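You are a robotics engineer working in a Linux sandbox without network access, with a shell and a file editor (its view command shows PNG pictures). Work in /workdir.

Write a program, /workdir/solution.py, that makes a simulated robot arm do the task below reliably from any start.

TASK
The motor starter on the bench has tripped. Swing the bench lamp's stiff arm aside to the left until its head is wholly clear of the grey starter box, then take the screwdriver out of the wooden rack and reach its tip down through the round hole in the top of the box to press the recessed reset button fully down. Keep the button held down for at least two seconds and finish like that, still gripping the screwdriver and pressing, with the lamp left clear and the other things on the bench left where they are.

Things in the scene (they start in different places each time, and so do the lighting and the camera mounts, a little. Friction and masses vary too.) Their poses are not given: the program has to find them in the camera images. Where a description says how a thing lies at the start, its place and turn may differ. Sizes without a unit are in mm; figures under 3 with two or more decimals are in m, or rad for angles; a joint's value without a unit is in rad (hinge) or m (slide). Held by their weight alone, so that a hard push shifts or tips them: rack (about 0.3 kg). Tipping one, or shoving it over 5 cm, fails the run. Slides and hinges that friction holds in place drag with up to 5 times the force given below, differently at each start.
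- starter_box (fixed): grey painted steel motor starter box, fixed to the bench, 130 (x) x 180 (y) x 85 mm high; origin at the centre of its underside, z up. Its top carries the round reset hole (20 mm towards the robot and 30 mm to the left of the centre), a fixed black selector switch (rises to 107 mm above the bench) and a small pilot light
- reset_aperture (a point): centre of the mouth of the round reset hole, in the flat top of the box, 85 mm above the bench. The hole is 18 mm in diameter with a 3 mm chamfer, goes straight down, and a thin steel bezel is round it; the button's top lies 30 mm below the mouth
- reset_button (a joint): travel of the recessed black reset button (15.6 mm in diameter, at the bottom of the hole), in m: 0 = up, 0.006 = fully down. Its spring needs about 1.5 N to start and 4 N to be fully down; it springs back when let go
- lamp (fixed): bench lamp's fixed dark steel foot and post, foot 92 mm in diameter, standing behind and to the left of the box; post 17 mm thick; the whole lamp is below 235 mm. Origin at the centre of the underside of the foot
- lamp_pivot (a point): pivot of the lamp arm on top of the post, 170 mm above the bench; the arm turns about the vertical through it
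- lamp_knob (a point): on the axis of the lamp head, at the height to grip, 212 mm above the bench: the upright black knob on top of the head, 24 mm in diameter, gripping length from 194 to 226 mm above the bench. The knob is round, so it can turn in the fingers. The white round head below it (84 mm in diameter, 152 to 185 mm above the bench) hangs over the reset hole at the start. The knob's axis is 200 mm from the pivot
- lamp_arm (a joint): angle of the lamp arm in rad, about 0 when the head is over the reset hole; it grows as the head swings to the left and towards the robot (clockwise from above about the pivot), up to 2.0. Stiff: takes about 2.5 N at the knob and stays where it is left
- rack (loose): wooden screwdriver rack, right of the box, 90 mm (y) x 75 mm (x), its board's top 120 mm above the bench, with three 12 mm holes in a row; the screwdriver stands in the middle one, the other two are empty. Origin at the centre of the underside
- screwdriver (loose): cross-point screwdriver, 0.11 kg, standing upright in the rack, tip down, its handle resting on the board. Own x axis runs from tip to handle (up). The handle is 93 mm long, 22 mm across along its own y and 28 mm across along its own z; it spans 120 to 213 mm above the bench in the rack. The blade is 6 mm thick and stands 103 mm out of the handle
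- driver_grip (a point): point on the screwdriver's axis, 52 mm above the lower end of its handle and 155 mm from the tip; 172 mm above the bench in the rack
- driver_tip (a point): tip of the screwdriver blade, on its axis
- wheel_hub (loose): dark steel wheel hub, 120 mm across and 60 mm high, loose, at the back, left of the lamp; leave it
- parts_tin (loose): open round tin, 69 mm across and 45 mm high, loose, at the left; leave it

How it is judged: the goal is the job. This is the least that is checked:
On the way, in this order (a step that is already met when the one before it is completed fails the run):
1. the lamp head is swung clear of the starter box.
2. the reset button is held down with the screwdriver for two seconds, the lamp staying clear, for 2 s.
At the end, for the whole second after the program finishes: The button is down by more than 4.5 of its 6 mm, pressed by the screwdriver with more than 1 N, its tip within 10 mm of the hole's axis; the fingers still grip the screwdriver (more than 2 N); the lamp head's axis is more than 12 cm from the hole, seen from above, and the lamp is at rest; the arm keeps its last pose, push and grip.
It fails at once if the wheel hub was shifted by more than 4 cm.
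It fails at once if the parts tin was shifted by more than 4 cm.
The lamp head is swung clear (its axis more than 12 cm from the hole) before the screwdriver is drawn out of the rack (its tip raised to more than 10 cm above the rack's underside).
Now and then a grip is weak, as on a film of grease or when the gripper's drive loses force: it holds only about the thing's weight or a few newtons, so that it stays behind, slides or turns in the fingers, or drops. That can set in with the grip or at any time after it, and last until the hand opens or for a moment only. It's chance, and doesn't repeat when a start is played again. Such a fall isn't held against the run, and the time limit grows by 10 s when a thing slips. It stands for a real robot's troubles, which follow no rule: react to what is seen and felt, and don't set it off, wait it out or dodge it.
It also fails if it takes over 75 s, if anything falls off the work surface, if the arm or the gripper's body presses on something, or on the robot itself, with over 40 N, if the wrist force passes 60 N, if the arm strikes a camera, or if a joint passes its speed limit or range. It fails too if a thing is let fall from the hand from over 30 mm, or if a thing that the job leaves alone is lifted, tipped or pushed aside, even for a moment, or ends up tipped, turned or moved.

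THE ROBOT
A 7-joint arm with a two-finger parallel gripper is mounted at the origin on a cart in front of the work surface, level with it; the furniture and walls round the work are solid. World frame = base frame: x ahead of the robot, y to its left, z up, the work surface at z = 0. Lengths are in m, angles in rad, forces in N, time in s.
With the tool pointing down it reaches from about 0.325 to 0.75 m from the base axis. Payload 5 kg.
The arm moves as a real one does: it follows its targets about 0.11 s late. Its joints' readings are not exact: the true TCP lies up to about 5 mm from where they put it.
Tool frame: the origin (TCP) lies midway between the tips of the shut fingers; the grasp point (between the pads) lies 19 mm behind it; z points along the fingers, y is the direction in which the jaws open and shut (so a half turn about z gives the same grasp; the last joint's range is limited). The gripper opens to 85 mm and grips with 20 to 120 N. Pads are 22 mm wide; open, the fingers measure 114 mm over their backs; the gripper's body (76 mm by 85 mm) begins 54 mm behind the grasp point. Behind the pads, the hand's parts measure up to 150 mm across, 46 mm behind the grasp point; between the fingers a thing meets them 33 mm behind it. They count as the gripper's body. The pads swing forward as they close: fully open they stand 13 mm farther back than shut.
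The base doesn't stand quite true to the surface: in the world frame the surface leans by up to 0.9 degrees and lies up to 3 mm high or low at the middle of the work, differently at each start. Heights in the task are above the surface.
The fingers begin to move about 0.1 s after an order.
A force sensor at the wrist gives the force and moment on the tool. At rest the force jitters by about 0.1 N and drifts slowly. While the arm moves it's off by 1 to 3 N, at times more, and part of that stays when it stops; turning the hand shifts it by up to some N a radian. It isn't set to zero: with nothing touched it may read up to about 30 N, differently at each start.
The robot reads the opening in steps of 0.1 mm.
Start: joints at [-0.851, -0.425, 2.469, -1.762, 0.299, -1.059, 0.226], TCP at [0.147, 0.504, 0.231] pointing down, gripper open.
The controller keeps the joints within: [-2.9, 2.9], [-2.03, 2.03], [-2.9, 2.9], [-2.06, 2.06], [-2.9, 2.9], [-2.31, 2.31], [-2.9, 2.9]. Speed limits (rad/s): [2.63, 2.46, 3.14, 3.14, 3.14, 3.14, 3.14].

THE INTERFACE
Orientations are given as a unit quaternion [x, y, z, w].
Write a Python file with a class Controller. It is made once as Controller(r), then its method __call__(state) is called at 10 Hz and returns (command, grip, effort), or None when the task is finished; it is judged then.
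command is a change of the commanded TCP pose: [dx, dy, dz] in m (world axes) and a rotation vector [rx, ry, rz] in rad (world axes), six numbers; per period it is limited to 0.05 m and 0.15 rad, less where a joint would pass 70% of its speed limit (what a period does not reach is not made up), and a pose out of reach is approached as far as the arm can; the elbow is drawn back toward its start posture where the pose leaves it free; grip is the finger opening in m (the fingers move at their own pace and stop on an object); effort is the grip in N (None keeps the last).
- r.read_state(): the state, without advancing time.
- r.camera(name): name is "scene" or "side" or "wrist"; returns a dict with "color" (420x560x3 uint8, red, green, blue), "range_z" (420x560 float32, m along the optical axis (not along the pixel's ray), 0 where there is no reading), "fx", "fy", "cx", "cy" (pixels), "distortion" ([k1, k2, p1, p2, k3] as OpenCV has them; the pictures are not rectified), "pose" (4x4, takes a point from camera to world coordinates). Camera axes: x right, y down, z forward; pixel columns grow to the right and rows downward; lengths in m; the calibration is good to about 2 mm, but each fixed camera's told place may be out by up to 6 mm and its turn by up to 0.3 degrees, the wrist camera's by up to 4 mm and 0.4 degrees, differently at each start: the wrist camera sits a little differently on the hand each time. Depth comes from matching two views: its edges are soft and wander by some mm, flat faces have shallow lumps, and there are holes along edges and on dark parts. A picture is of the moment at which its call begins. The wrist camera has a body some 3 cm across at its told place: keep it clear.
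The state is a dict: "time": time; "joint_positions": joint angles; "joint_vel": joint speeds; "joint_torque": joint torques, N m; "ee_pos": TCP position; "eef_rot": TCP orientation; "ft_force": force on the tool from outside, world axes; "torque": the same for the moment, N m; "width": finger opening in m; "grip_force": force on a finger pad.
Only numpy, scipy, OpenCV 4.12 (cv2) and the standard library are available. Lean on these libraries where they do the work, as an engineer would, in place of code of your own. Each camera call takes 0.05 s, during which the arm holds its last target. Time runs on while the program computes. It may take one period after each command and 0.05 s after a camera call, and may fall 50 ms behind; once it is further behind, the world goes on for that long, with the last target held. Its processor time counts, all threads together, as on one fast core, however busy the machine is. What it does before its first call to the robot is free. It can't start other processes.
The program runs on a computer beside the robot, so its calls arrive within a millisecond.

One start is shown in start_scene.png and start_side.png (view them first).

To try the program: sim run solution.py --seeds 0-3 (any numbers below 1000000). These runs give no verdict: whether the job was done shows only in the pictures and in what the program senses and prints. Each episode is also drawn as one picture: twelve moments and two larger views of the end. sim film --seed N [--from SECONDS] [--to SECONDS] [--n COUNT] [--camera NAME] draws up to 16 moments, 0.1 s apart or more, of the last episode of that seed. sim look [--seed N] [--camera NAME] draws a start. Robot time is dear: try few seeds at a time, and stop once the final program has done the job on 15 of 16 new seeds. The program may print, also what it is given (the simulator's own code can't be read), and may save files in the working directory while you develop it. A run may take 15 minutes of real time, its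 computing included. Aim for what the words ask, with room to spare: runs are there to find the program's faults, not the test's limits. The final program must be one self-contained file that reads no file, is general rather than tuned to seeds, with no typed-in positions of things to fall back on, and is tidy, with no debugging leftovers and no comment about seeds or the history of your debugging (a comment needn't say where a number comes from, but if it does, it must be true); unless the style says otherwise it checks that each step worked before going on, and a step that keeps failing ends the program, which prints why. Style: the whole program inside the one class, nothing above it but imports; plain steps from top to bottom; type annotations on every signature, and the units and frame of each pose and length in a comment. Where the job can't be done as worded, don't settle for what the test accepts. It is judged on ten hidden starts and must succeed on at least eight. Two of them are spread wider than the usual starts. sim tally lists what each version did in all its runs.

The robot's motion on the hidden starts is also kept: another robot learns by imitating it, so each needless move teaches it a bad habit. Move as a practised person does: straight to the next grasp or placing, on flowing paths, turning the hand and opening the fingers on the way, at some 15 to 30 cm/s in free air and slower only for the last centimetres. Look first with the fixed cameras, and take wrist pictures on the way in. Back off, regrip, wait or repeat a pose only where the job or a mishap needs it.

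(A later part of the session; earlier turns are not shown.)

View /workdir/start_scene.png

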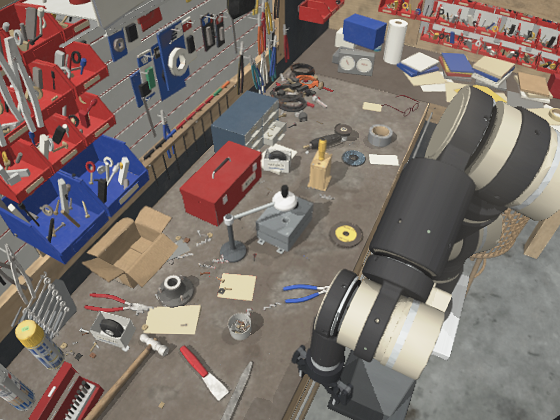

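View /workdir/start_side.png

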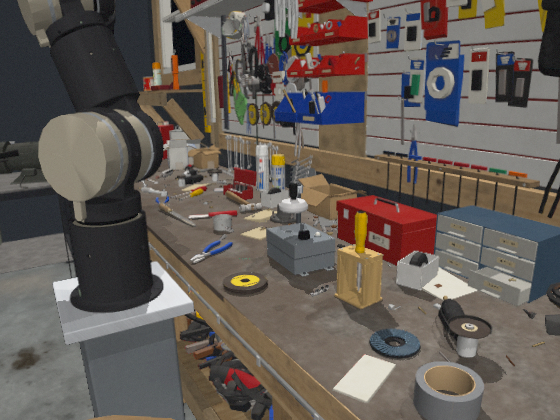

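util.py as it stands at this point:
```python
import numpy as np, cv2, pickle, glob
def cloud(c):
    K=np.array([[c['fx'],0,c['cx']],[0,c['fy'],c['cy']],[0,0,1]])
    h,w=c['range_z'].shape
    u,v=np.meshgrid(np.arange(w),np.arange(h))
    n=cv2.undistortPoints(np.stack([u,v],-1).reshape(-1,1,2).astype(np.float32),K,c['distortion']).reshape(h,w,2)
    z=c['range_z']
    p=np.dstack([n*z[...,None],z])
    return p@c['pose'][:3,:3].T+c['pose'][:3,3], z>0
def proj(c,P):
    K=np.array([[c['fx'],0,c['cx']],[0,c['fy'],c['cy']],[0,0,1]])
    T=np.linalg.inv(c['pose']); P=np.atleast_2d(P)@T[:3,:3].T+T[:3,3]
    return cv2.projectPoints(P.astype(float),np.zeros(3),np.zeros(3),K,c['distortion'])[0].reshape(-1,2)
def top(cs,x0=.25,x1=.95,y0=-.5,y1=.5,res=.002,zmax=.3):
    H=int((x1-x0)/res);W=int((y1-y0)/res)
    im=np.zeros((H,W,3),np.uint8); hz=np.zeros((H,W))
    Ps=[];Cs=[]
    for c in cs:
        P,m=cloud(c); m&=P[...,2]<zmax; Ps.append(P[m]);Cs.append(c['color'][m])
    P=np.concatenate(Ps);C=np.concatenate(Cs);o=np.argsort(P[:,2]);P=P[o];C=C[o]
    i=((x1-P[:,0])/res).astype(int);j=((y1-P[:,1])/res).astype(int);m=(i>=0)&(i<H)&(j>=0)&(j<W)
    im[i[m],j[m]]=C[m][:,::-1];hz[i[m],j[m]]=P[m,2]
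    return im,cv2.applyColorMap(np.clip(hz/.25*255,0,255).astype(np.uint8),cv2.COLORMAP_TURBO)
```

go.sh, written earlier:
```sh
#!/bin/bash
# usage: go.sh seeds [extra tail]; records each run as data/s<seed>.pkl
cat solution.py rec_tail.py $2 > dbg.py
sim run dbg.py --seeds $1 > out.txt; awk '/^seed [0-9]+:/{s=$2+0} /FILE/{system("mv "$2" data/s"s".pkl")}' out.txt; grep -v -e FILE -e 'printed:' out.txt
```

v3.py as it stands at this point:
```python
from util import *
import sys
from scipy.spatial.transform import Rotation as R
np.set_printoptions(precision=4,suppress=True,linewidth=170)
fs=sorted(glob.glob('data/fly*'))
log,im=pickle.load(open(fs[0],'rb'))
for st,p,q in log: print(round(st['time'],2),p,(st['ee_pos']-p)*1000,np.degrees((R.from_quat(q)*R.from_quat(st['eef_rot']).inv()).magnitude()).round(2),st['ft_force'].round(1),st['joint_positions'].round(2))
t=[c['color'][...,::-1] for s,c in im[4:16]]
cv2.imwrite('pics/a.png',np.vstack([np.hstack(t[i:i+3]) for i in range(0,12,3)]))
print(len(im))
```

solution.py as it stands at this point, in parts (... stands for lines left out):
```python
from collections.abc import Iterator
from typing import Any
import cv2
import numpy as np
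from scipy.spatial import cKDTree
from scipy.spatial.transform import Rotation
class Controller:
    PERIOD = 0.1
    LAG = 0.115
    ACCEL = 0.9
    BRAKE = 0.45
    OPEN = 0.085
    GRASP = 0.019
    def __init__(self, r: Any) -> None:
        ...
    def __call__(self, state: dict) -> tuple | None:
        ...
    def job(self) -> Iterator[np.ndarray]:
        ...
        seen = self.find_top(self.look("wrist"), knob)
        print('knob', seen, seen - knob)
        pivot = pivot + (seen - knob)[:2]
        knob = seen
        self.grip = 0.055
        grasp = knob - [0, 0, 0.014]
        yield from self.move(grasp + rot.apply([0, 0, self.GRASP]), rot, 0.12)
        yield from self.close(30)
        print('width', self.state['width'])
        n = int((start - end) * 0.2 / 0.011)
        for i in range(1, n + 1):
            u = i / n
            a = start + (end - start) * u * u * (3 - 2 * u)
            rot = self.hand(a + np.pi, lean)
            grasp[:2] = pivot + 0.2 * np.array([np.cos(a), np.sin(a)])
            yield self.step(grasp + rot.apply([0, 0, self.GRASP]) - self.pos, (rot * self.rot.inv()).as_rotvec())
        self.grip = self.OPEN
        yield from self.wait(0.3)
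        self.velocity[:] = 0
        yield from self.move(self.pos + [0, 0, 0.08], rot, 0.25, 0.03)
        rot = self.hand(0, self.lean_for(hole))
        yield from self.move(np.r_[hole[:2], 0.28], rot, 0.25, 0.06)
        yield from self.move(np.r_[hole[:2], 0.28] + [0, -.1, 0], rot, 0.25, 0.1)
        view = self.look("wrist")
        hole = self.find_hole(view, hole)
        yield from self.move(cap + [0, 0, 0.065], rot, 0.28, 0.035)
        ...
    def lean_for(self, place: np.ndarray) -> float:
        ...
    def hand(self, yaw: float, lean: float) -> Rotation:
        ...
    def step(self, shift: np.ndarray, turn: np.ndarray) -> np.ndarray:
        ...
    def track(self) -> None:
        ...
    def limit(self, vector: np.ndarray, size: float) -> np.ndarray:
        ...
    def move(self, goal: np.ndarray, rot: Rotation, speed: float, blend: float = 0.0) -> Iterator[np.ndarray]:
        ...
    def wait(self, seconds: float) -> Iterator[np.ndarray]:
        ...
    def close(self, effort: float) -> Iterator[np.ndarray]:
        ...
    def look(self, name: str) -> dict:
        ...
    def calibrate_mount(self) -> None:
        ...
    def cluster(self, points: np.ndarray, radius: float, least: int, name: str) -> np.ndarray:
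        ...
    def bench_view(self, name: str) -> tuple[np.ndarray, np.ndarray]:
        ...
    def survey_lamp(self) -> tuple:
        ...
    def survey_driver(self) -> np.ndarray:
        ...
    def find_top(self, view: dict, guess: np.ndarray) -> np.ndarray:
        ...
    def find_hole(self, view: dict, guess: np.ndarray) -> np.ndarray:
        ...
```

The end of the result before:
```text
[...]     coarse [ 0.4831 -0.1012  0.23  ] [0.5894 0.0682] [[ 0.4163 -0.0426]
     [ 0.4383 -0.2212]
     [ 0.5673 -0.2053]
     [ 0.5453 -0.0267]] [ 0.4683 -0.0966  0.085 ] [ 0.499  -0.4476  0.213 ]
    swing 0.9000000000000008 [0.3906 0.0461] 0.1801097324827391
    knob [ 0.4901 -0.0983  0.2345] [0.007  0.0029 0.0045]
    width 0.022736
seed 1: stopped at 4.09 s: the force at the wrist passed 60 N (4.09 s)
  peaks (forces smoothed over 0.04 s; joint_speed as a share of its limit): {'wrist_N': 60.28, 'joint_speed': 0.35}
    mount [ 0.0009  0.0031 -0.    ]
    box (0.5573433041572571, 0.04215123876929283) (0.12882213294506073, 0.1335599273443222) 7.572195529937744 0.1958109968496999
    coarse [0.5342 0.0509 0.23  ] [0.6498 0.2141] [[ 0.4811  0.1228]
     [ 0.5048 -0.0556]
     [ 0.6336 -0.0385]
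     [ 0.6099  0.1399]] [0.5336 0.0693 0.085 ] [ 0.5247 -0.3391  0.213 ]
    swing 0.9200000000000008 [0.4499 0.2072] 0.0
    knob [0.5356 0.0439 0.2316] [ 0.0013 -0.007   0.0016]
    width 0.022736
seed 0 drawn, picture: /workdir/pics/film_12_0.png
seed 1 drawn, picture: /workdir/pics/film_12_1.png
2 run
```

```bash
cd /workdir; sim film --seed 1 --from 3.0 --to 4.1 --n 12 --camera wrist
```

View /workdir/pics/film_12_0.png

```text
picture: /workdir/pics/part_0_1.png
```

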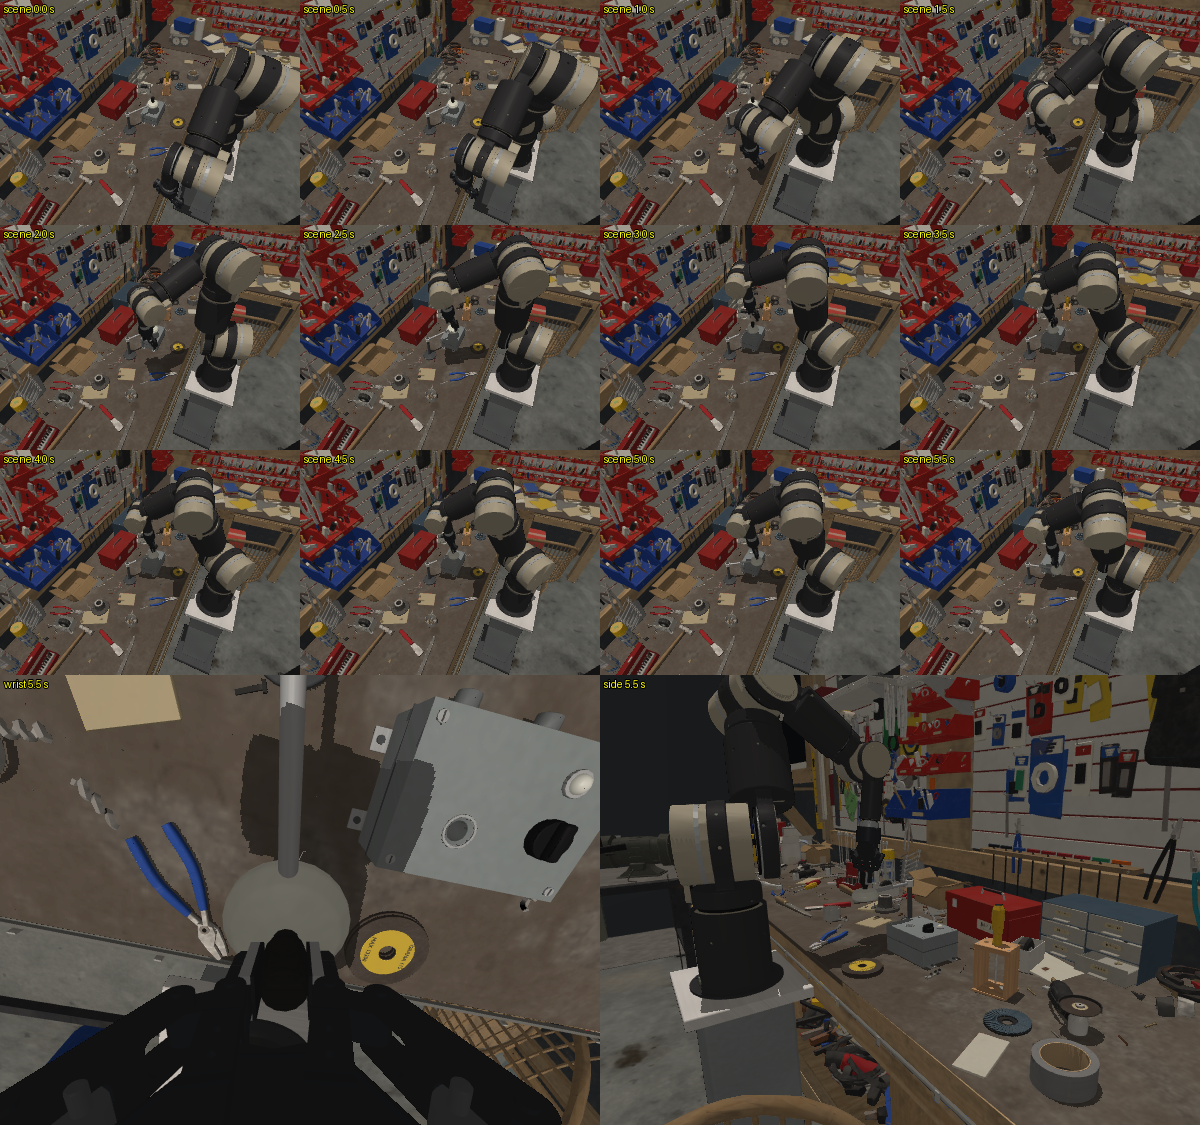

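```bash
cd /workdir; cat > rec_tail.py <<'E'


import pickle as _pk, time as _t, os as _os
np.set_printoptions(precision=4, suppress=True, linewidth=170)
_Base = Controller
class _Proxy:
    def __init__(s, r, f): s.r = r; s.f = f
    def read_state(s): return s.r.read_state()
    def camera(s, n):
        st = s.r.read_state(); c = s.r.camera(n); _pk.dump(('im', n, st, c), s.f); return c
class Controller(_Base):
    def __init__(s, r):
        fn = f'data/run_{_t.time_ns()}_{_os.getpid()}.pkl'; s.f = open(fn, 'wb'); print('FILE', fn)
        super().__init__(_Proxy(r, s.f))
    def __call__(s, st):
        try: o = super().__call__(st)
        except Exception:
            import traceback; print(traceback.format_exc()); o = None
        _pk.dump(('st', st, s.pos.copy(), s.rot.as_quat(), s.grip), s.f); s.f.flush()
        return o
E
cat >> util.py <<'E'
def load(seed):
    log=[];im=[]
    with open(f'data/s{seed}.pkl','rb') as f:
        while True:
            try: r=pickle.load(f)
            except Exception: break
            (im if r[0]=='im' else log).append(r[1:])
    return log,im
def sheet(t,n,fn='pics/a.png'):
    t=list(t)
    while len(t)%n: t.append(np.zeros_like(t[0]))
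    cv2.imwrite(fn,np.vstack([np.hstack(t[i:i+n]) for i in range(0,len(t),n)]))
np.set_printoptions(precision=4,suppress=True,linewidth=190)
E
cat > lg.py <<'E'
from util import *
import sys
log,im=load(sys.argv[1]);a,b=(float(sys.argv[2]),float(sys.argv[3])) if len(sys.argv)>2 else (0,99)
f0=log[0][0]['ft_force']
for st,p,q,g in log:
    if a<=st['time']<=b: print(f"{st['time']:.2f}",(st['ee_pos']*1000).round(1),((p-st['ee_pos'])*1000).round(1),'F',(st['ft_force']-f0).round(1),f"w {st['width']*1000:.1f} g {st['grip_force']:.1f}",st['joint_positions'].round(2))
E
python3 - <<'E'
s=open('solution.py').read()
s=s.replace("""        yield from self.close(30)
""","""        self.grip = 0.028
        yield from self.wait(0.3)
""").replace("""        self.grip = self.OPEN
        yield from self.wait(0.3)
""","""        self.grip = self.OPEN
        self.look("wrist")
        yield from self.wait(0.1)
""")
open('solution.py','w').write(s)
E
./go.sh 0-1; python3 lg.py 0
```

```text
seed 0: ran (17.75 s)
  peaks (forces smoothed over 0.04 s; joint_speed as a share of its limit): {'wrist_N': 9.56, 'joint_speed': 0.74}
    mount [ 0.0018 -0.0009 -0.    ]
    box (0.49181967973709106, -0.12394493073225021) (0.12033197283744812, 0.15620610117912292) 7.021130084991455 0.20031005754098444
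    coarse [ 0.4831 -0.1012  0.23  ] [0.5894 0.0682] [[ 0.4163 -0.0426]
     [ 0.4383 -0.2212]
     [ 0.5673 -0.2053]
     [ 0.5453 -0.0267]] [ 0.4683 -0.0966  0.085 ] [ 0.499  -0.4476  0.213 ]
    swing 0.9000000000000008 [0.3906 0.0461] 0.1801097324827391
    knob [ 0.4901 -0.0983  0.2345] [0.007  0.0029 0.0045]
    width 0.028448
    hole [ 0.484  -0.1049  0.0894] [ 0.0157 -0.0083  0.0044] 219
    cap [ 0.5117 -0.439   0.2195] [0.0127 0.0086 0.0065]
    Stopped: the arm does not reach its goal
seed 1: ran (18.9 s)
  peaks (forces smoothed over 0.04 s; joint_speed as a share of its limit): {'wrist_N': 27.61, 'joint_speed': 0.35}
    mount [ 0.0009  0.0031 -0.    ]
    box (0.5573433041572571, 0.04215123876929283) (0.12882213294506073, 0.1335599273443222) 7.572195529937744 0.1958109968496999
    coarse [0.5342 0.0509 0.23  ] [0.6498 0.2141] [[ 0.4811  0.1228]
     [ 0.5048 -0.0556]
     [ 0.6336 -0.0385]
     [ 0.6099  0.1399]] [0.5336 0.0693 0.085 ] [ 0.5247 -0.3391  0.213 ]
    swing 0.9200000000000008 [0.4499 0.2072] 0.0
    knob [0.5356 0.0439 0.2316] [ 0.0013 -0.007   0.0016]
    width 0.028448
    hole [0.5407 0.0495 0.0874] [ 0.0071 -0.0197  0.0024] 35
    cap [ 0.5266 -0.3306  0.2191] [0.0019 0.0085 0.0061]
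    width 0.02184
    hole [0.5415 0.042  0.0878] [ 0.0009 -0.0075  0.0004] 221
    -14.2 [0. 0. 0.]
    -7.9 [-0.4 -0.8  0.2]
    -7.0 [ 0.3 -0.1  0.1]
    -5.7 [0.6 0.1 0.5]
    -3.7 [0.3 0.  0.4]
    -1.4 [0.6 0.2 0.5]
    1.0 [1.4 0.1 0.3]
    3.1 [ 1.4 -0.6  0. ]
    5.1 [ 0.8 -0.9  0.4]
    6.9 [ 0.9 -0.2  0.5]
    8.9 [ 1.2 -0.5 -0.1]
    10.9 [ 1.3 -0.6  0.3]
    13.0 [ 1.2 -0.3 -0.6]
    15.0 [ 0.6 -0.4 -0.1]
    17.0 [ 1.  -1.   0.4]
    19.0 [ 1.3 -0.7  0.4]
    21.0 [ 0.9 -0.9  0.9]
    22.9 [ 0.8 -0.9  0.2]
    23.8 [ 0.4 -0.8  1.7]
    24.3 [ 0.4 -0.6  1.9]
    24.9 [ 0.5 -0.4  2.3]
    25.5 [ 0.8 -0.3  2.4]
    26.3 [ 0.7 -0.4  3.2]
    27.1 [ 0.4 -0.8  3.2]
    27.9 [ 0.7 -0.7  3.6]
    28.5 [ 0.6 -1.2  3.8]
    29.2 [ 0.7 -0.8  4. ]
    29.7 [ 0.4 -1.2 16.5]
    [-0.3 -1.6 24.4]
    [-0.5 -1.4 26. ]
    [-0.6 -1.6 27. ]
    [-0.5 -1.4 27.8]
    [-0.6 -1.5 28.4]
    [-0.6 -1.3 28.8]
seed 0 drawn, picture: /workdir/pics/film_14_0.png
seed 1 drawn, picture: /workdir/pics/film_14_1.png
2 run
0.00 [147.  503.8 231.2] [ 6.3 -6.3  1.1] F [0. 0. 0.] w 85.3 g 0.0 [-0.85 -0.42  2.47 -1.76  0.3  -1.06  0.23]
0.25 [147.5 503.1 231.3] [ 18.5 -18.5   3.3] F [-0.4  0.8 -0.2] w 85.3 g 0.0 [-0.85 -0.42  2.47 -1.76  0.3  -1.06  0.23]
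0.35 [152.7 497.2 232. ] [ 32.2 -31.9   5.8] F [-0.9  2.7  1. ] w 85.0 g 0.0 [-0.86 -0.42  2.47 -1.76  0.3  -1.07  0.22]
0.45 [166.5 483.8 233.2] [ 38.6 -38.8   7.8] F [-0.2  1.1  0.8] w 85.0 g 0.0 [-0.88 -0.41  2.46 -1.78  0.3  -1.08  0.21]
0.55 [186.2 464.7 236.9] [ 39.4 -40.1   7.6] F [-0.2  0.9 -2.1] w 85.0 g 0.0 [-0.9  -0.38  2.44 -1.81  0.28 -1.09  0.19]
0.65 [205.8 445.5 242.4] [ 40. -41.   6.] F [-0.5  1.7  0.1] w 85.0 g 0.0 [-0.92 -0.34  2.42 -1.83  0.27 -1.1   0.17]
0.75 [224.9 426.5 247.1] [ 40.9 -42.    5.4] F [-2.3 -1.3  0.9] w 85.0 g 0.0 [-0.94 -0.31  2.41 -1.85  0.25 -1.11  0.15]
0.85 [244.1 406.9 250.2] [ 41.4 -42.2   6. ] F [ 0.3 -1.5  0.1] w 85.0 g 0.0 [-0.97 -0.28  2.39 -1.86  0.24 -1.12  0.12]
0.95 [263.6 387.  252.8] [ 41.7 -42.2   6.8] F [-0.7 -1.1 -1.3] w 85.0 g 0.0 [-1.01 -0.27  2.38 -1.87  0.23 -1.14  0.09]
1.05 [283.  367.2 255.9] [ 41.8 -42.2   7. ] F [0.1 0.8 0.5] w 85.0 g 0.0 [-1.05 -0.26  2.37 -1.87  0.22 -1.16  0.06]
1.15 [302.3 346.7 258.9] [ 42.1 -41.7   7.4] F [ 0.9  0.1 -0.3] w 85.0 g 0.0 [-1.1  -0.25  2.36 -1.87  0.21 -1.17  0.02]
1.25 [322.2 326.9 262.1] [ 34.5 -46.7   6. ] F [-0.3  0.4 -0. ] w 85.0 g 0.0 [-1.15 -0.25  2.36 -1.86  0.21 -1.19 -0.02]
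1.35 [342.  305.1 264.5] [ 23.6 -52.1   4.9] F [-0.1  2.  -2.3] w 85.0 g 0.0 [-1.2  -0.25  2.35 -1.86  0.19 -1.2  -0.06]
1.45 [356.2 279.  266.1] [ 18.5 -53.6   4.6] F [ 0.7 -1.5 -0.4] w 85.0 g 0.0 [-1.23 -0.23  2.34 -1.88  0.17 -1.21 -0.09]
1.55 [364.6 253.  267.9] [ 18.9 -54.9   4.1] F [-0.   0.9  0. ] w 85.0 g 0.0 [-1.24 -0.19  2.31 -1.91  0.14 -1.22 -0.1 ]
1.65 [371.8 229.  270.4] [ 20.2 -57.2   3.3] F [0.5 1.  1.1] w 85.0 g 0.0 [-1.24 -0.14  2.29 -1.94  0.1  -1.23 -0.11]
1.75 [379.9 203.9 272.3] [ 20.5 -58.2   3. ] F [-0.   1.2 -0.6] w 85.0 g 0.0 [-1.25 -0.09  2.27 -1.96  0.07 -1.24 -0.12]
1.85 [388.5 177.9 273.8] [ 20.4 -58.3   3.2] F [ 1.  -0.4 -0.9] w 85.0 g 0.0 [-1.27 -0.05  2.26 -1.97  0.04 -1.25 -0.13]
1.95 [397.1 152.  275.2] [ 20.3 -58.5   3.3] F [ 2.  -0.  -1.1] w 85.0 g 0.0 [-1.31 -0.02  2.25 -1.98  0.01 -1.27 -0.16]
2.05 [405.9 125.9 276.6] [ 20.2 -58.4   3.4] F [2.1 0.5 0.1] w 85.0 g 0.0 [-1.35 -0.01  2.24 -1.98 -0.   -1.28 -0.2 ]
2.15 [414.7  98.9 277.9] [ 20.1 -57.6   3.6] F [-0.4  0.9 -1. ] w 85.0 g 0.0 [-1.4  -0.02  2.22 -1.98 -0.   -1.28 -0.26]
2.25 [423.3  72.3 279.8] [ 20.2 -57.3   3.3] F [ 0.9 -0.3  1. ] w 85.0 g 0.0 [-1.47 -0.06  2.2  -1.96  0.01 -1.28 -0.34]
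2.35 [432.5  45.4 281.7] [ 19.9 -56.9   3.1] F [ 0.5  0.3 -1. ] w 85.0 g 0.0 [-1.56 -0.11  2.2  -1.94  0.04 -1.27 -0.43]
2.45 [441.7  17.5 283.2] [ 19.5 -54.9   3.1] F [ 0.1  1.1 -0.9] w 85.0 g 0.0 [-1.66 -0.17  2.22 -1.91  0.06 -1.27 -0.51]
2.55 [450.7  -9.7 284.6] [ 17.7 -49.3   3. ] F [ 0.  -0.1 -0.4] w 85.0 g 0.0 [-1.76 -0.22  2.24 -1.88  0.08 -1.27 -0.58]
2.65 [459.6 -35.6 286. ] [ 14.8 -40.6   2.5] F [ 1.  -0.5 -0.1] w 85.0 g 0.0 [-1.86 -0.26  2.27 -1.85  0.1  -1.27 -0.65]
2.75 [466.5 -58.4 287.1] [ 11.8 -30.7  -5.1] F [ 1.4  0.7 -1.8] w 85.0 g 0.0 [-1.95 -0.3   2.29 -1.81  0.11 -1.28 -0.7 ]
2.85 [471.8 -75.9 287. ] [  8.7 -19.5 -18.2] F [ 0.8 -1.7  0.9] w 85.0 g 0.0 [-2.01 -0.32  2.31 -1.79  0.12 -1.28 -0.75]
2.95 [476.2 -87.1 281.3] [  5.3  -9.2 -25. ] F [ 1.2 -0.6  0.8] w 85.0 g 0.0 [-2.07 -0.35  2.33 -1.78  0.13 -1.26 -0.78]
3.10 [478.9 -94.4 267.7] [  3.8  -2.8 -23.3] F [ 0.7 -0.1  0.4] w 85.0 g 0.0 [-2.11 -0.38  2.35 -1.79  0.15 -1.22 -0.81]
3.20 [482.  -91.2 257.7] [  2.5  -6.2 -25.2] F [ 0.1 -0.5 -0.3] w 72.8 g 0.0 [-2.12 -0.4   2.37 -1.79  0.16 -1.19 -0.82]
3.30 [483.9 -89.4 246. ] [  2.2  -8.5 -25.3] F [ 0.5 -0.3 -0.6] w 58.6 g 0.0 [-2.14 -0.42  2.38 -1.81  0.18 -1.16 -0.83]
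3.40 [485.3 -90.8 233.9] [  2.2  -8.4 -24.1] F [-0.3 -0.6  0.3] w 55.0 g 0.0 [-2.16 -0.44  2.4  -1.81  0.19 -1.13 -0.84]
3.50 [486.5 -93.4 222.1] [  1.6  -7.2 -18.7] F [ 0.9  0.4 -1.2] w 55.0 g 0.0 [-2.18 -0.47  2.42 -1.82  0.2  -1.1  -0.85]
3.60 [487.3 -96.8 211.4] [ 1.  -4.4 -9.5] F [-0.2  0.1 -1.8] w 55.0 g 0.0 [-2.2  -0.49  2.44 -1.83  0.22 -1.08 -0.86]
3.70 [ 487.2 -100.4  204.3] [ 0.9 -0.9 -2.5] F [ 0.3 -0.6 -0.7] w 55.0 g 0.0 [-2.22 -0.51  2.45 -1.83  0.22 -1.06 -0.86]
3.80 [ 487.4 -102.   202.3] [ 0.7  0.7 -0.5] F [ 0.5 -0.5 -0.6] w 55.0 g 0.0 [-2.22 -0.51  2.45 -1.83  0.22 -1.05 -0.86]
3.90 [ 488.1 -101.3  202.9] [ 0.  -0.  -1.1] F [ 0.5 -0.5 -0.9] w 41.8 g 0.0 [-2.22 -0.51  2.45 -1.83  0.22 -1.05 -0.86]
4.00 [ 488.6 -100.3  203.7] [-2.   0.2 -1.9] F [-0.1  0.2 -0.4] w 28.4 g 0.0 [-2.22 -0.51  2.45 -1.83  0.22 -1.05 -0.86]
4.10 [488.5 -99.8 203.6] [-6.7  2.9 -1.8] F [ 0.6 -0.4 -0.3] w 28.0 g 0.0 [-2.22 -0.5   2.45 -1.83  0.23 -1.05 -0.86]
4.20 [486.7 -98.8 202.9] [-12.3   7.1  -1.1] F [ 6.4 -1.   3.3] w 28.0 g 2.2 [-2.22 -0.5   2.45 -1.84  0.23 -1.05 -0.85]
4.30 [481.7 -96.5 202.4] [-16.4  12.1  -0.5] F [ 6.6 -0.3  1.9] w 28.0 g 2.2 [-2.2  -0.5   2.43 -1.85  0.24 -1.05 -0.82]
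4.40 [474.7 -91.3 202.3] [-19.7  16.3  -0.4] F [ 5.1 -0.5  1.2] w 28.0 g 2.3 [-2.17 -0.5   2.41 -1.87  0.25 -1.05 -0.78]
4.50 [465.8 -83.7 202.4] [-21.6  19.8  -0.5] F [ 6.5 -0.9 -3.7] w 28.0 g 2.3 [-2.14 -0.49  2.39 -1.89  0.26 -1.05 -0.73]
4.60 [455.8 -74.  202.6] [-22.   22.9  -0.7] F [ 7.4 -0.7 -3.9] w 28.0 g 2.4 [-2.1  -0.48  2.36 -1.91  0.28 -1.06 -0.66]
4.70 [445.4 -62.6 202.7] [-21.2  25.6  -0.9] F [ 6.5 -3.2 -2.6] w 28.0 g 2.4 [-2.05 -0.47  2.32 -1.94  0.3  -1.06 -0.59]
4.80 [435.1 -49.5 202.8] [-19.5  27.3  -1. ] F [ 6.8 -2.6 -2.2] w 28.0 g 2.4 [-2.   -0.46  2.28 -1.96  0.33 -1.06 -0.52]
4.90 [425.6 -35.1 202.9] [-16.9  27.9  -1.1] F [ 8.3 -3.4  0. ] w 28.0 g 2.4 [-1.95 -0.46  2.25 -1.98  0.36 -1.07 -0.45]
5.00 [417.2 -20.  203.1] [-13.9  27.3  -1.2] F [ 8.5 -4.  -0.2] w 28.0 g 2.4 [-1.9  -0.47  2.21 -1.99  0.4  -1.08 -0.37]
5.10 [410.2  -5.  203.1] [-10.8  25.5  -1.3] F [ 5.  -3.4 -0.8] w 28.0 g 2.4 [-1.86 -0.48  2.17 -2.    0.43 -1.09 -0.31]
5.20 [404.7   9.4 203. ] [-7.9 22.6 -1.2] F [ 6.4 -5.8  0.2] w 28.0 g 2.3 [-1.82 -0.49  2.15 -2.    0.47 -1.1  -0.24]
5.30 [400.4  22.3 202.8] [-5.2 18.6 -1. ] F [ 6.7 -5.1  0.8] w 28.0 g 2.2 [-1.79 -0.51  2.12 -2.    0.5  -1.11 -0.19]
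5.40 [397.   33.  202.5] [-2.5 13.7 -0.7] F [ 4.6 -3.8 -0.2] w 28.0 g 2.2 [-1.77 -0.52  2.11 -2.    0.53 -1.11 -0.14]
5.50 [395.4  41.5 202.4] [-1.1  7.1 -0.6] F [ 4.5 -5.3  1.5] w 28.0 g 2.1 [-1.76 -0.53  2.09 -2.    0.55 -1.12 -0.1 ]
5.60 [394.5  47.  202.4] [-0.3  1.7 -0.5] F [ 4.5 -4.4  1.5] w 28.0 g 2.0 [-1.75 -0.54  2.09 -1.99  0.56 -1.13 -0.08]
5.75 [394.2  49.5 202.5] [ 0.  -0.6  8.5] F [ 5.2 -5.  -0.8] w 28.0 g 1.9 [-1.75 -0.54  2.08 -1.99  0.57 -1.13 -0.07]
5.85 [393.3  49.7 203.7] [ 0.8 -0.7 25.7] F [ 1.4 -1.2 -1.4] w 41.3 g 0.0 [-1.75 -0.54  2.08 -1.99  0.57 -1.13 -0.06]
5.95 [393.3  47.4 212.6] [ 0.7  1.2 36.9] F [ 2.6 -1.6 -0.5] w 56.1 g 0.0 [-1.73 -0.53  2.06 -1.98  0.55 -1.16 -0.06]
6.05 [394.   46.9 229.8] [ 0.1  1.5 35.1] F [ 1.4 -1.4 -0.5] w 70.4 g 0.0 [-1.7  -0.51  2.01 -1.96  0.53 -1.21 -0.05]
6.15 [394.7  48.7 248.9] [ 3.4 -7.  27.5] F [ 0.7 -1.   1. ] w 83.7 g 0.0 [-1.67 -0.48  1.95 -1.93  0.51 -1.25 -0.04]
6.25 [395.9  49.4 263.9] [  9.7 -21.5  18.8] F [ 0.3 -0.8  0.3] w 85.0 g 0.0 [-1.63 -0.46  1.9  -1.91  0.49 -1.29 -0.03]
6.35 [399.7  42.3 274.4] [ 16.7 -35.    9.1] F [ 0.4 -1.3  0.9] w 85.0 g 0.0 [-1.6  -0.45  1.84 -1.91  0.47 -1.29 -0.03]
6.45 [406.6  30.1 281.1] [ 21.3 -45.1   1.6] F [ 0.8 -0.3 -0. ] w 85.0 g 0.0 [-1.57 -0.43  1.78 -1.92  0.46 -1.28 -0.04]
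6.55 [416.5  12.3 282.4] [ 22.7 -49.4  -0.7] F [-0.7 -2.3 -0.4] w 85.0 g 0.0 [-1.59 -0.42  1.75 -1.92  0.45 -1.25 -0.06]
6.65 [427.3 -10.9 281.6] [ 21.8 -46.1  -0.6] F [ 2.7 -1.8 -0.5] w 85.0 g 0.0 [-1.63 -0.41  1.76 -1.93  0.43 -1.21 -0.07]
6.75 [437.3 -35.5 281. ] [ 15.1 -47.1  -0.4] F [ 1.1 -2.7  0.1] w 85.0 g 0.0 [-1.69 -0.39  1.77 -1.93  0.41 -1.18 -0.08]
6.85 [445.7 -56.4 280.3] [  9.8 -51.3   0.1] F [ 3.2 -1.3  1.2] w 85.0 g 0.0 [-1.76 -0.37  1.82 -1.92  0.39 -1.17 -0.09]
6.95 [450.6 -80.  279.8] [  8.1 -55.8   0.1] F [ 1.  -1.3  0.6] w 85.0 g 0.0 [-1.84 -0.35  1.87 -1.9   0.37 -1.16 -0.1 ]
7.10 [ 453.8 -111.9  279.9] [  8.3 -52.7  -0.2] F [ 1.  -1.   0.8] w 85.0 g 0.0 [-1.95 -0.33  1.94 -1.88  0.34 -1.16 -0.12]
7.20 [ 459.4 -131.1  280.6] [  6.6 -60.9  -0.9] F [ 0.9 -0.7  0.5] w 85.0 g 0.0 [-2.04 -0.33  2.01 -1.86  0.33 -1.16 -0.14]
7.30 [ 464.  -156.5  280.7] [  6.  -62.3  -1. ] F [ 1.3 -0.9 -0.7] w 85.0 g 0.0 [-2.17 -0.33  2.1  -1.82  0.32 -1.16 -0.18]
7.40 [ 466.5 -188.1  281.2] [  7.2 -58.8  -1.5] F [ 0.9 -0.9  1.9] w 85.0 g 0.0 [-2.3  -0.36  2.18 -1.77  0.32 -1.17 -0.22]
7.50 [ 469.  -218.4  281.3] [  8.1 -57.1  -1.5] F [ 0.8 -1.2  0.3] w 85.0 g 0.0 [-2.43 -0.39  2.24 -1.72  0.33 -1.19 -0.27]
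7.60 [ 472.1 -246.8  280.7] [  8.3 -57.3  -1.1] F [ 1.3 -1.  -1.1] w 85.0 g 0.0 [-2.54 -0.44  2.3  -1.66  0.34 -1.2  -0.32]
7.70 [ 475.6 -274.4  280.1] [  8.3 -58.   -0.7] F [ 1.1 -0.6 -1.3] w 85.0 g 0.0 [-2.65 -0.48  2.34 -1.59  0.36 -1.22 -0.37]
7.80 [ 479.2 -302.   279.8] [  8.2 -58.6  -0.8] F [ 1.7 -0.3  0.2] w 85.0 g 0.0 [-2.75 -0.53  2.38 -1.52  0.37 -1.25 -0.41]
7.90 [ 483.2 -328.2  280.1] [  7.7 -58.   -1.3] F [1.5 0.1 0.8] w 85.0 g 0.0 [-2.84 -0.58  2.4  -1.44  0.4  -1.28 -0.47]
8.00 [ 485.  -352.3  282. ] [  8.3 -54.3  -3. ] F [ 1.3 -2.6 -0. ] w 85.0 g 0.0 [-2.9  -0.66  2.34 -1.35  0.49 -1.33 -0.57]
8.10 [ 486.7 -365.   283.6] [  8.4 -55.5  -4.4] F [ 2.2  0.  -0.3] w 85.0 g 0.0 [-2.9  -0.79  2.14 -1.29  0.68 -1.4  -0.72]
8.20 [ 487.6 -386.8  281.3] [  7.5 -40.4  -9.3] F [-0.4 -1.   3.3] w 85.0 g 0.0 [-2.9  -0.94  1.94 -1.25  0.84 -1.45 -0.84]
8.30 [ 487.  -395.8  256.8] [  8.6 -36.1  -2.5] F [ 2.9 -3.3 -1.1] w 85.0 g 0.0 [-2.9  -1.02  1.92 -1.24  0.84 -1.43 -0.87]
8.40 [ 495.  -385.2  243. ] [  3.8 -34.7 -10.6] F [ 2.4 -0.6 -3.2] w 85.0 g 0.0 [-2.9  -1.01  1.97 -1.26  0.85 -1.41 -0.89]
8.55 [ 502.6 -389.5  270.4] [ -0.3 -28.1 -42.3] F [ 1.  -2.3  2.7] w 85.0 g 0.0 [-2.9  -0.93  1.96 -1.29  0.87 -1.37 -0.91]
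8.65 [ 505.7 -391.1  266.2] [ -0.5 -25.9 -42.6] F [ 1.1 -4.4 -0.4] w 72.8 g 0.0 [-2.9  -0.9   2.   -1.31  0.85 -1.34 -0.9 ]
8.75 [ 507.7 -387.4  251.4] [ -0.4 -29.2 -34.5] F [ 3.  -0.6  1.2] w 58.6 g 0.0 [-2.9  -0.92  2.01 -1.32  0.87 -1.32 -0.91]
8.85 [ 504.5 -390.9  232.6] [  3.5 -27.2 -24.9] F [-0.  -1.1 -1.1] w 55.0 g 0.0 [-2.9  -0.96  2.   -1.33  0.88 -1.3  -0.91]
8.95 [ 500.9 -392.2  213. ] [  7.2 -28.7 -16.2] F [-0.7 -2.8 -1.4] w 55.0 g 0.0 [-2.9  -1.01  2.   -1.34  0.9  -1.29 -0.92]
9.05 [ 499.6 -391.9  200.2] [  8.8 -32.8 -13. ] F [ 0.5 -2.1 -0.2] w 55.0 g 0.1 [-2.9  -1.04  2.   -1.35  0.92 -1.28 -0.93]
9.15 [ 500.1 -391.7  194.1] [  9.2 -37.3 -13.6] F [ 1.7 -1.3  0.2] w 55.0 g 0.1 [-2.9  -1.05  2.   -1.36  0.93 -1.27 -0.93]
9.25 [ 501.3 -391.1  190.3] [  8.9 -41.1 -13.1] F [ 1.  -1.1  0.4] w 55.0 g 0.1 [-2.9  -1.06  1.99 -1.36  0.95 -1.27 -0.94]
9.35 [ 502.4 -391.3  186.8] [  8.3 -42.6 -10.8] F [ 2.  -1.2  0.3] w 55.0 g 0.1 [-2.9  -1.08  1.97 -1.36  0.98 -1.27 -0.95]
9.45 [ 500.2 -393.   181.2] [ 10.5 -41.9  -6. ] F [ 0.9 -2.   1.3] w 55.0 g 0.0 [-2.9  -1.1   1.96 -1.36  1.   -1.28 -0.96]
9.55 [ 498.9 -392.1  174.4] [ 11.7 -42.9   0.1] F [ 1.5 -1.7 -1. ] w 55.0 g 0.1 [-2.9  -1.11  1.97 -1.36  0.99 -1.27 -0.96]
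9.65 [ 500.2 -388.8  174. ] [ 10.4 -45.8   0.5] F [ 2.1 -1.9 -0.4] w 55.0 g 0.0 [-2.9  -1.09  1.99 -1.37  0.98 -1.26 -0.95]
9.75 [ 501.5 -389.1  178.9] [  9.2 -45.5  -4. ] F [ 1.4 -1.9  0.2] w 55.0 g 0.0 [-2.9  -1.08  1.99 -1.37  0.97 -1.26 -0.95]
9.85 [ 501.8 -389.8  181.4] [  9.  -44.8  -6.3] F [ 1.5 -1.6  0.7] w 55.0 g 0.0 [-2.9  -1.07  1.99 -1.37  0.97 -1.26 -0.94]
9.95 [ 500.6 -390.   179.7] [ 10.1 -44.7  -4.7] F [ 1.1 -1.3 -0. ] w 55.0 g 0.0 [-2.9  -1.08  1.99 -1.37  0.97 -1.26 -0.94]
10.05 [ 499.  -390.2  176.2] [ 11.6 -44.5  -1.5] F [ 1.2 -0.7 -0.4] w 55.0 g 0.0 [-2.9  -1.08  1.99 -1.37  0.97 -1.26 -0.94]
10.15 [ 497.6 -390.4  173.9] [ 12.8 -44.3   0.6] F [ 1.5 -0.9 -0.6] w 55.0 g 0.0 [-2.9  -1.09  1.99 -1.37  0.97 -1.26 -0.94]
10.25 [ 497.2 -390.4  173.7] [ 13.2 -44.3   0.8] F [ 1.1 -1.4 -0.1] w 55.0 g 0.0 [-2.9  -1.09  1.99 -1.37  0.97 -1.26 -0.94]
10.35 [ 497.5 -390.3  174.7] [ 12.9 -44.4  -0.2] F [ 1.5 -1.9 -0.3] w 55.0 g 0.0 [-2.9  -1.09  1.99 -1.37  0.97 -1.26 -0.94]
10.45 [ 498.  -390.1  175.9] [ 12.5 -44.6  -1.3] F [ 1.3 -1.2 -0.2] w 55.0 g 0.0 [-2.9  -1.08  1.99 -1.37  0.97 -1.26 -0.94]
10.55 [ 498.3 -390.   176.5] [ 12.2 -44.6  -1.8] F [ 1.5 -1.4  0.1] w 55.0 g 0.0 [-2.9  -1.08  1.99 -1.37  0.97 -1.26 -0.94]
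10.65 [ 498.4 -390.   176.5] [ 12.1 -44.7  -1.8] F [ 1.5 -1.4  0.1] w 55.0 g 0.0 [-2.9  -1.08  1.99 -1.37  0.97 -1.26 -0.94]
10.75 [ 498.3 -390.   176.2] [ 12.2 -44.7  -1.5] F [ 1.3 -1.6  0.2] w 55.0 g 0.0 [-2.9  -1.08  1.99 -1.37  0.97 -1.26 -0.94]
10.85 [ 498.1 -390.   175.8] [ 12.4 -44.7  -1.2] F [ 1.2 -1.6 -0.1] w 55.0 g 0.0 [-2.9  -1.08  1.99 -1.37  0.97 -1.26 -0.94]
10.95 [ 498.  -390.   175.6] [ 12.5 -44.7  -0.9] F [ 1.4 -1.5 -0. ] w 55.0 g 0.0 [-2.9  -1.08  1.99 -1.37  0.97 -1.26 -0.94]
11.05 [ 498.  -390.   175.5] [ 12.5 -44.6  -0.9] F [ 1.4 -1.4 -0. ] w 55.0 g 0.0 [-2.9  -1.08  1.99 -1.37  0.97 -1.26 -0.94]
11.15 [ 498.  -390.   175.5] [ 12.5 -44.6  -0.9] F [ 1.3 -1.4 -0.1] w 55.0 g 0.0 [-2.9  -1.08  1.99 -1.37  0.97 -1.26 -0.94]
11.25 [ 498.  -390.   175.5] [ 12.5 -44.6  -0.9] F [ 1.4 -1.4 -0.1] w 55.0 g 0.0 [-2.9  -1.08  1.99 -1.37  0.97 -1.26 -0.94]
11.35 [ 497.9 -390.1  175.5] [ 12.5 -44.6  -0.9] F [ 1.3 -1.4 -0.1] w 55.0 g 0.0 [-2.9  -1.08  1.99 -1.38  0.97 -1.26 -0.94]
11.45 [ 497.9 -390.1  175.5] [ 12.5 -44.6  -0.8] F [ 1.3 -1.4 -0.1] w 55.0 g 0.0 [-2.9  -1.08  1.99 -1.38  0.97 -1.26 -0.94]
11.55 [ 497.9 -390.1  175.5] [ 12.5 -44.6  -0.9] F [ 1.4 -1.3 -0.1] w 55.0 g 0.0 [-2.9  -1.08  1.99 -1.38  0.97 -1.26 -0.94]
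11.65 [ 498.  -390.   175.7] [ 12.4 -44.6  -1.1] F [ 1.4 -1.3  0.2] w 55.0 g 0.0 [-2.9  -1.08  1.99 -1.38  0.97 -1.26 -0.94]
11.75 [ 498.1 -390.   175.9] [ 12.4 -44.7  -1.2] F [ 1.5 -1.6  0. ] w 55.0 g 0.0 [-2.9  -1.08  1.99 -1.38  0.97 -1.26 -0.94]
11.85 [ 498.1 -390.   176. ] [ 12.3 -44.7  -1.3] F [ 1.4 -1.4 -0. ] w 55.0 g 0.0 [-2.9  -1.08  1.99 -1.38  0.97 -1.26 -0.94]
11.95 [ 498.1 -390.   176. ] [ 12.3 -44.7  -1.3] F [ 1.5 -1.4 -0.2] w 55.0 g 0.0 [-2.9  -1.08  1.99 -1.38  0.97 -1.26 -0.94]
12.05 [ 498.1 -390.   176. ] [ 12.3 -44.7  -1.3] F [ 1.3 -1.4 -0.2] w 55.0 g 0.0 [-2.9  -1.08  1.99 -1.38  0.97 -1.26 -0.94]
12.15 [ 498.1 -390.   176. ] [ 12.3 -44.7  -1.3] F [ 1.6 -1.4 -0.1] w 55.0 g 0.0 [-2.9  -1.08  1.99 -1.38  0.97 -1.26 -0.94]
12.25 [ 498.  -390.1  176. ] [ 12.4 -44.6  -1.3] F [ 1.4 -1.3 -0.1] w 55.0 g 0.0 [-2.9  -1.08  1.99 -1.38  0.97 -1.26 -0.94]
12.35 [ 498.  -390.1  176. ] [ 12.5 -44.6  -1.3] F [ 1.5 -1.3 -0.2] w 55.0 g 0.0 [-2.9  -1.08  1.99 -1.38  0.97 -1.26 -0.94]
12.45 [ 498.  -390.1  176. ] [ 12.5 -44.5  -1.3] F [ 1.3 -1.4 -0.1] w 55.0 g 0.0 [-2.9  -1.08  1.99 -1.38  0.97 -1.26 -0.94]
12.55 [ 497.9 -390.2  175.9] [ 12.5 -44.5  -1.3] F [ 1.4 -1.2  0.1] w 55.0 g 0.0 [-2.9  -1.08  1.99 -1.38  0.97 -1.26 -0.94]
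12.65 [ 497.9 -390.2  175.8] [ 12.6 -44.5  -1.2] F [ 1.4 -1.3 -0. ] w 55.0 g 0.0 [-2.9  -1.08  1.99 -1.38  0.97 -1.26 -0.94]
12.75 [ 497.8 -390.2  175.7] [ 12.6 -44.5  -1.1] F [ 1.2 -1.4  0. ] w 55.0 g 0.0 [-2.9  -1.08  1.99 -1.38  0.97 -1.26 -0.94]
12.85 [ 497.8 -390.2  175.6] [ 12.7 -44.5  -1. ] F [ 1.4 -1.3 -0.1] w 55.0 g 0.0 [-2.9  -1.08  1.99 -1.38  0.97 -1.26 -0.94]
12.95 [ 497.8 -390.2  175.6] [ 12.7 -44.5  -1. ] F [ 1.4 -1.3 -0.1] w 55.0 g 0.0 [-2.9  -1.08  1.99 -1.38  0.97 -1.26 -0.94]
13.05 [ 497.8 -390.1  175.6] [ 12.7 -44.5  -1. ] F [ 1.5 -1.4 -0.1] w 55.0 g 0.0 [-2.9  -1.08  1.99 -1.38  0.97 -1.26 -0.94]
13.15 [ 497.7 -390.1  175.6] [ 12.7 -44.6  -1. ] F [ 1.6 -1.3 -0.1] w 55.0 g 0.0 [-2.9  -1.08  1.99 -1.38  0.97 -1.26 -0.94]
13.25 [ 497.7 -390.1  175.6] [ 12.7 -44.6  -1. ] F [ 1.5 -1.3 -0. ] w 55.0 g 0.0 [-2.9  -1.08  1.99 -1.38  0.97 -1.26 -0.94]
13.35 [ 497.7 -390.1  175.7] [ 12.7 -44.6  -1. ] F [ 1.5 -1.4  0. ] w 55.0 g 0.0 [-2.9  -1.08  1.99 -1.38  0.97 -1.26 -0.94]
13.45 [ 497.7 -390.1  175.7] [ 12.7 -44.5  -1.1] F [ 1.3 -1.3  0. ] w 55.0 g 0.0 [-2.9  -1.08  1.99 -1.38  0.97 -1.26 -0.94]
13.55 [ 497.7 -390.1  175.7] [ 12.7 -44.5  -1.1] F [ 1.4 -1.3 -0.1] w 55.0 g 0.0 [-2.9  -1.08  1.99 -1.38  0.97 -1.26 -0.94]
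13.65 [ 497.8 -390.1  175.7] [ 12.7 -44.6  -1.1] F [ 1.3 -1.3 -0.2] w 55.0 g 0.0 [-2.9  -1.08  1.99 -1.38  0.97 -1.26 -0.94]
13.75 [ 497.9 -390.   175.8] [ 12.6 -44.6  -1.1] F [ 1.3 -1.3  0. ] w 55.0 g 0.0 [-2.9  -1.08  1.99 -1.38  0.97 -1.26 -0.94]
13.85 [ 498.  -390.   175.9] [ 12.5 -44.7  -1.2] F [ 1.4 -1.4 -0. ] w 55.0 g 0.0 [-2.9  -1.08  1.99 -1.38  0.97 -1.26 -0.94]
13.95 [ 498.  -390.   175.9] [ 12.4 -44.7  -1.2] F [ 1.3 -1.3  0. ] w 55.0 g 0.0 [-2.9  -1.08  1.99 -1.38  0.97 -1.26 -0.94]
14.05 [ 498.  -390.   175.9] [ 12.4 -44.7  -1.2] F [ 1.3 -1.3 -0. ] w 55.0 g 0.0 [-2.9  -1.08  1.99 -1.38  0.97 -1.26 -0.94]
14.15 [ 498.  -390.   175.9] [ 12.4 -44.7  -1.2] F [ 1.3 -1.2 -0. ] w 55.0 g 0.0 [-2.9  -1.08  1.99 -1.38  0.97 -1.26 -0.94]
14.25 [ 498.  -390.   175.9] [ 12.4 -44.7  -1.2] F [ 1.3 -1.3  0. ] w 55.0 g 0.0 [-2.9  -1.08  1.99 -1.38  0.97 -1.26 -0.94]
14.35 [ 498.  -390.   175.9] [ 12.4 -44.7  -1.2] F [ 1.3 -1.4  0. ] w 55.0 g 0.0 [-2.9  -1.08  1.99 -1.38  0.97 -1.26 -0.94]
14.45 [ 498.  -390.   175.9] [ 12.4 -44.7  -1.2] F [ 1.3 -1.4 -0. ] w 55.0 g 0.0 [-2.9  -1.08  1.99 -1.38  0.97 -1.26 -0.94]
14.55 [ 498.  -390.   175.9] [ 12.4 -44.7  -1.2] F [ 1.3 -1.3  0. ] w 55.0 g 0.0 [-2.9  -1.08  1.99 -1.38  0.97 -1.26 -0.94]
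14.65 [ 498.  -390.   175.9] [ 12.4 -44.7  -1.2] F [ 1.3 -1.4 -0. ] w 55.0 g 0.0 [-2.9  -1.08  1.99 -1.38  0.97 -1.26 -0.94]
14.75 [ 498.1 -390.   175.9] [ 12.4 -44.7  -1.3] F [ 1.3 -1.4 -0. ] w 55.0 g 0.0 [-2.9  -1.08  1.99 -1.37  0.97 -1.26 -0.94]
14.85 [ 498.1 -390.   175.9] [ 12.4 -44.7  -1.3] F [ 1.3 -1.4 -0. ] w 55.0 g 0.0 [-2.9  -1.08  1.99 -1.37  0.97 -1.26 -0.94]
14.95 [ 498.1 -390.   175.8] [ 12.4 -44.7  -1.2] F [ 1.3 -1.4 -0.1] w 55.0 g 0.0 [-2.9  -1.08  1.99 -1.37  0.97 -1.26 -0.94]
15.05 [ 498.  -390.   175.7] [ 12.4 -44.7  -1.1] F [ 1.3 -1.5  0.1] w 55.0 g 0.0 [-2.9  -1.08  1.99 -1.37  0.97 -1.26 -0.94]
15.15 [ 498.  -390.   175.7] [ 12.5 -44.7  -1. ] F [ 1.2 -1.3 -0.1] w 55.0 g 0.0 [-2.9  -1.08  1.99 -1.37  0.97 -1.26 -0.94]
15.25 [ 498.  -390.   175.7] [ 12.5 -44.7  -1. ] F [ 1.3 -1.3  0. ] w 55.0 g 0.0 [-2.9  -1.08  1.99 -1.37  0.97 -1.26 -0.94]
15.35 [ 498.  -390.   175.7] [ 12.5 -44.6  -1. ] F [ 1.4 -1.5 -0.1] w 55.0 g 0.0 [-2.9  -1.08  1.99 -1.37  0.97 -1.26 -0.94]
15.45 [ 498.  -390.2  175.7] [ 12.5 -44.5  -1.1] F [ 1.4 -1.3 -0. ] w 55.0 g 0.0 [-2.9  -1.08  1.99 -1.37  0.97 -1.26 -0.94]
15.55 [ 498.  -390.2  175.7] [ 12.5 -44.5  -1.1] F [ 1.2 -1.6 -0.2] w 55.0 g 0.0 [-2.9  -1.08  1.99 -1.37  0.97 -1.26 -0.94]
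15.65 [ 497.9 -390.2  175.7] [ 12.5 -44.5  -1.1] F [ 1.3 -1.5 -0.1] w 55.0 g 0.0 [-2.9  -1.08  1.99 -1.37  0.97 -1.26 -0.94]
15.75 [ 497.9 -390.2  175.7] [ 12.5 -44.5  -1.1] F [ 1.3 -1.5 -0.2] w 55.0 g 0.0 [-2.9  -1.08  1.99 -1.37  0.97 -1.26 -0.94]
15.85 [ 498.  -390.2  175.7] [ 12.5 -44.5  -1.1] F [ 1.3 -1.4 -0. ] w 55.0 g 0.0 [-2.9  -1.08  1.99 -1.37  0.97 -1.26 -0.94]
15.95 [ 498.  -390.2  175.7] [ 12.5 -44.5  -1.1] F [ 1.3 -1.4 -0.1] w 55.0 g 0.0 [-2.9  -1.08  1.99 -1.37  0.97 -1.26 -0.94]
16.05 [ 498.  -390.2  175.8] [ 12.5 -44.5  -1.1] F [ 1.3 -1.5 -0.1] w 55.0 g 0.0 [-2.9  -1.08  1.99 -1.37  0.97 -1.26 -0.94]
16.15 [ 498.  -390.2  175.9] [ 12.4 -44.5  -1.2] F [ 1.3 -1.4 -0.1] w 55.0 g 0.0 [-2.9  -1.08  1.99 -1.37  0.97 -1.26 -0.94]
16.25 [ 498.1 -390.2  176. ] [ 12.4 -44.5  -1.3] F [ 1.3 -1.5 -0.1] w 55.0 g 0.0 [-2.9  -1.08  1.99 -1.37  0.97 -1.26 -0.94]
16.35 [ 498.1 -390.2  176. ] [ 12.4 -44.5  -1.3] F [ 1.3 -1.4 -0.1] w 55.0 g 0.0 [-2.9  -1.08  1.99 -1.37  0.97 -1.26 -0.94]
16.45 [ 498.  -390.2  176. ] [ 12.4 -44.5  -1.3] F [ 1.2 -1.5 -0.1] w 55.0 g 0.0 [-2.9  -1.08  1.99 -1.37  0.97 -1.26 -0.94]
```

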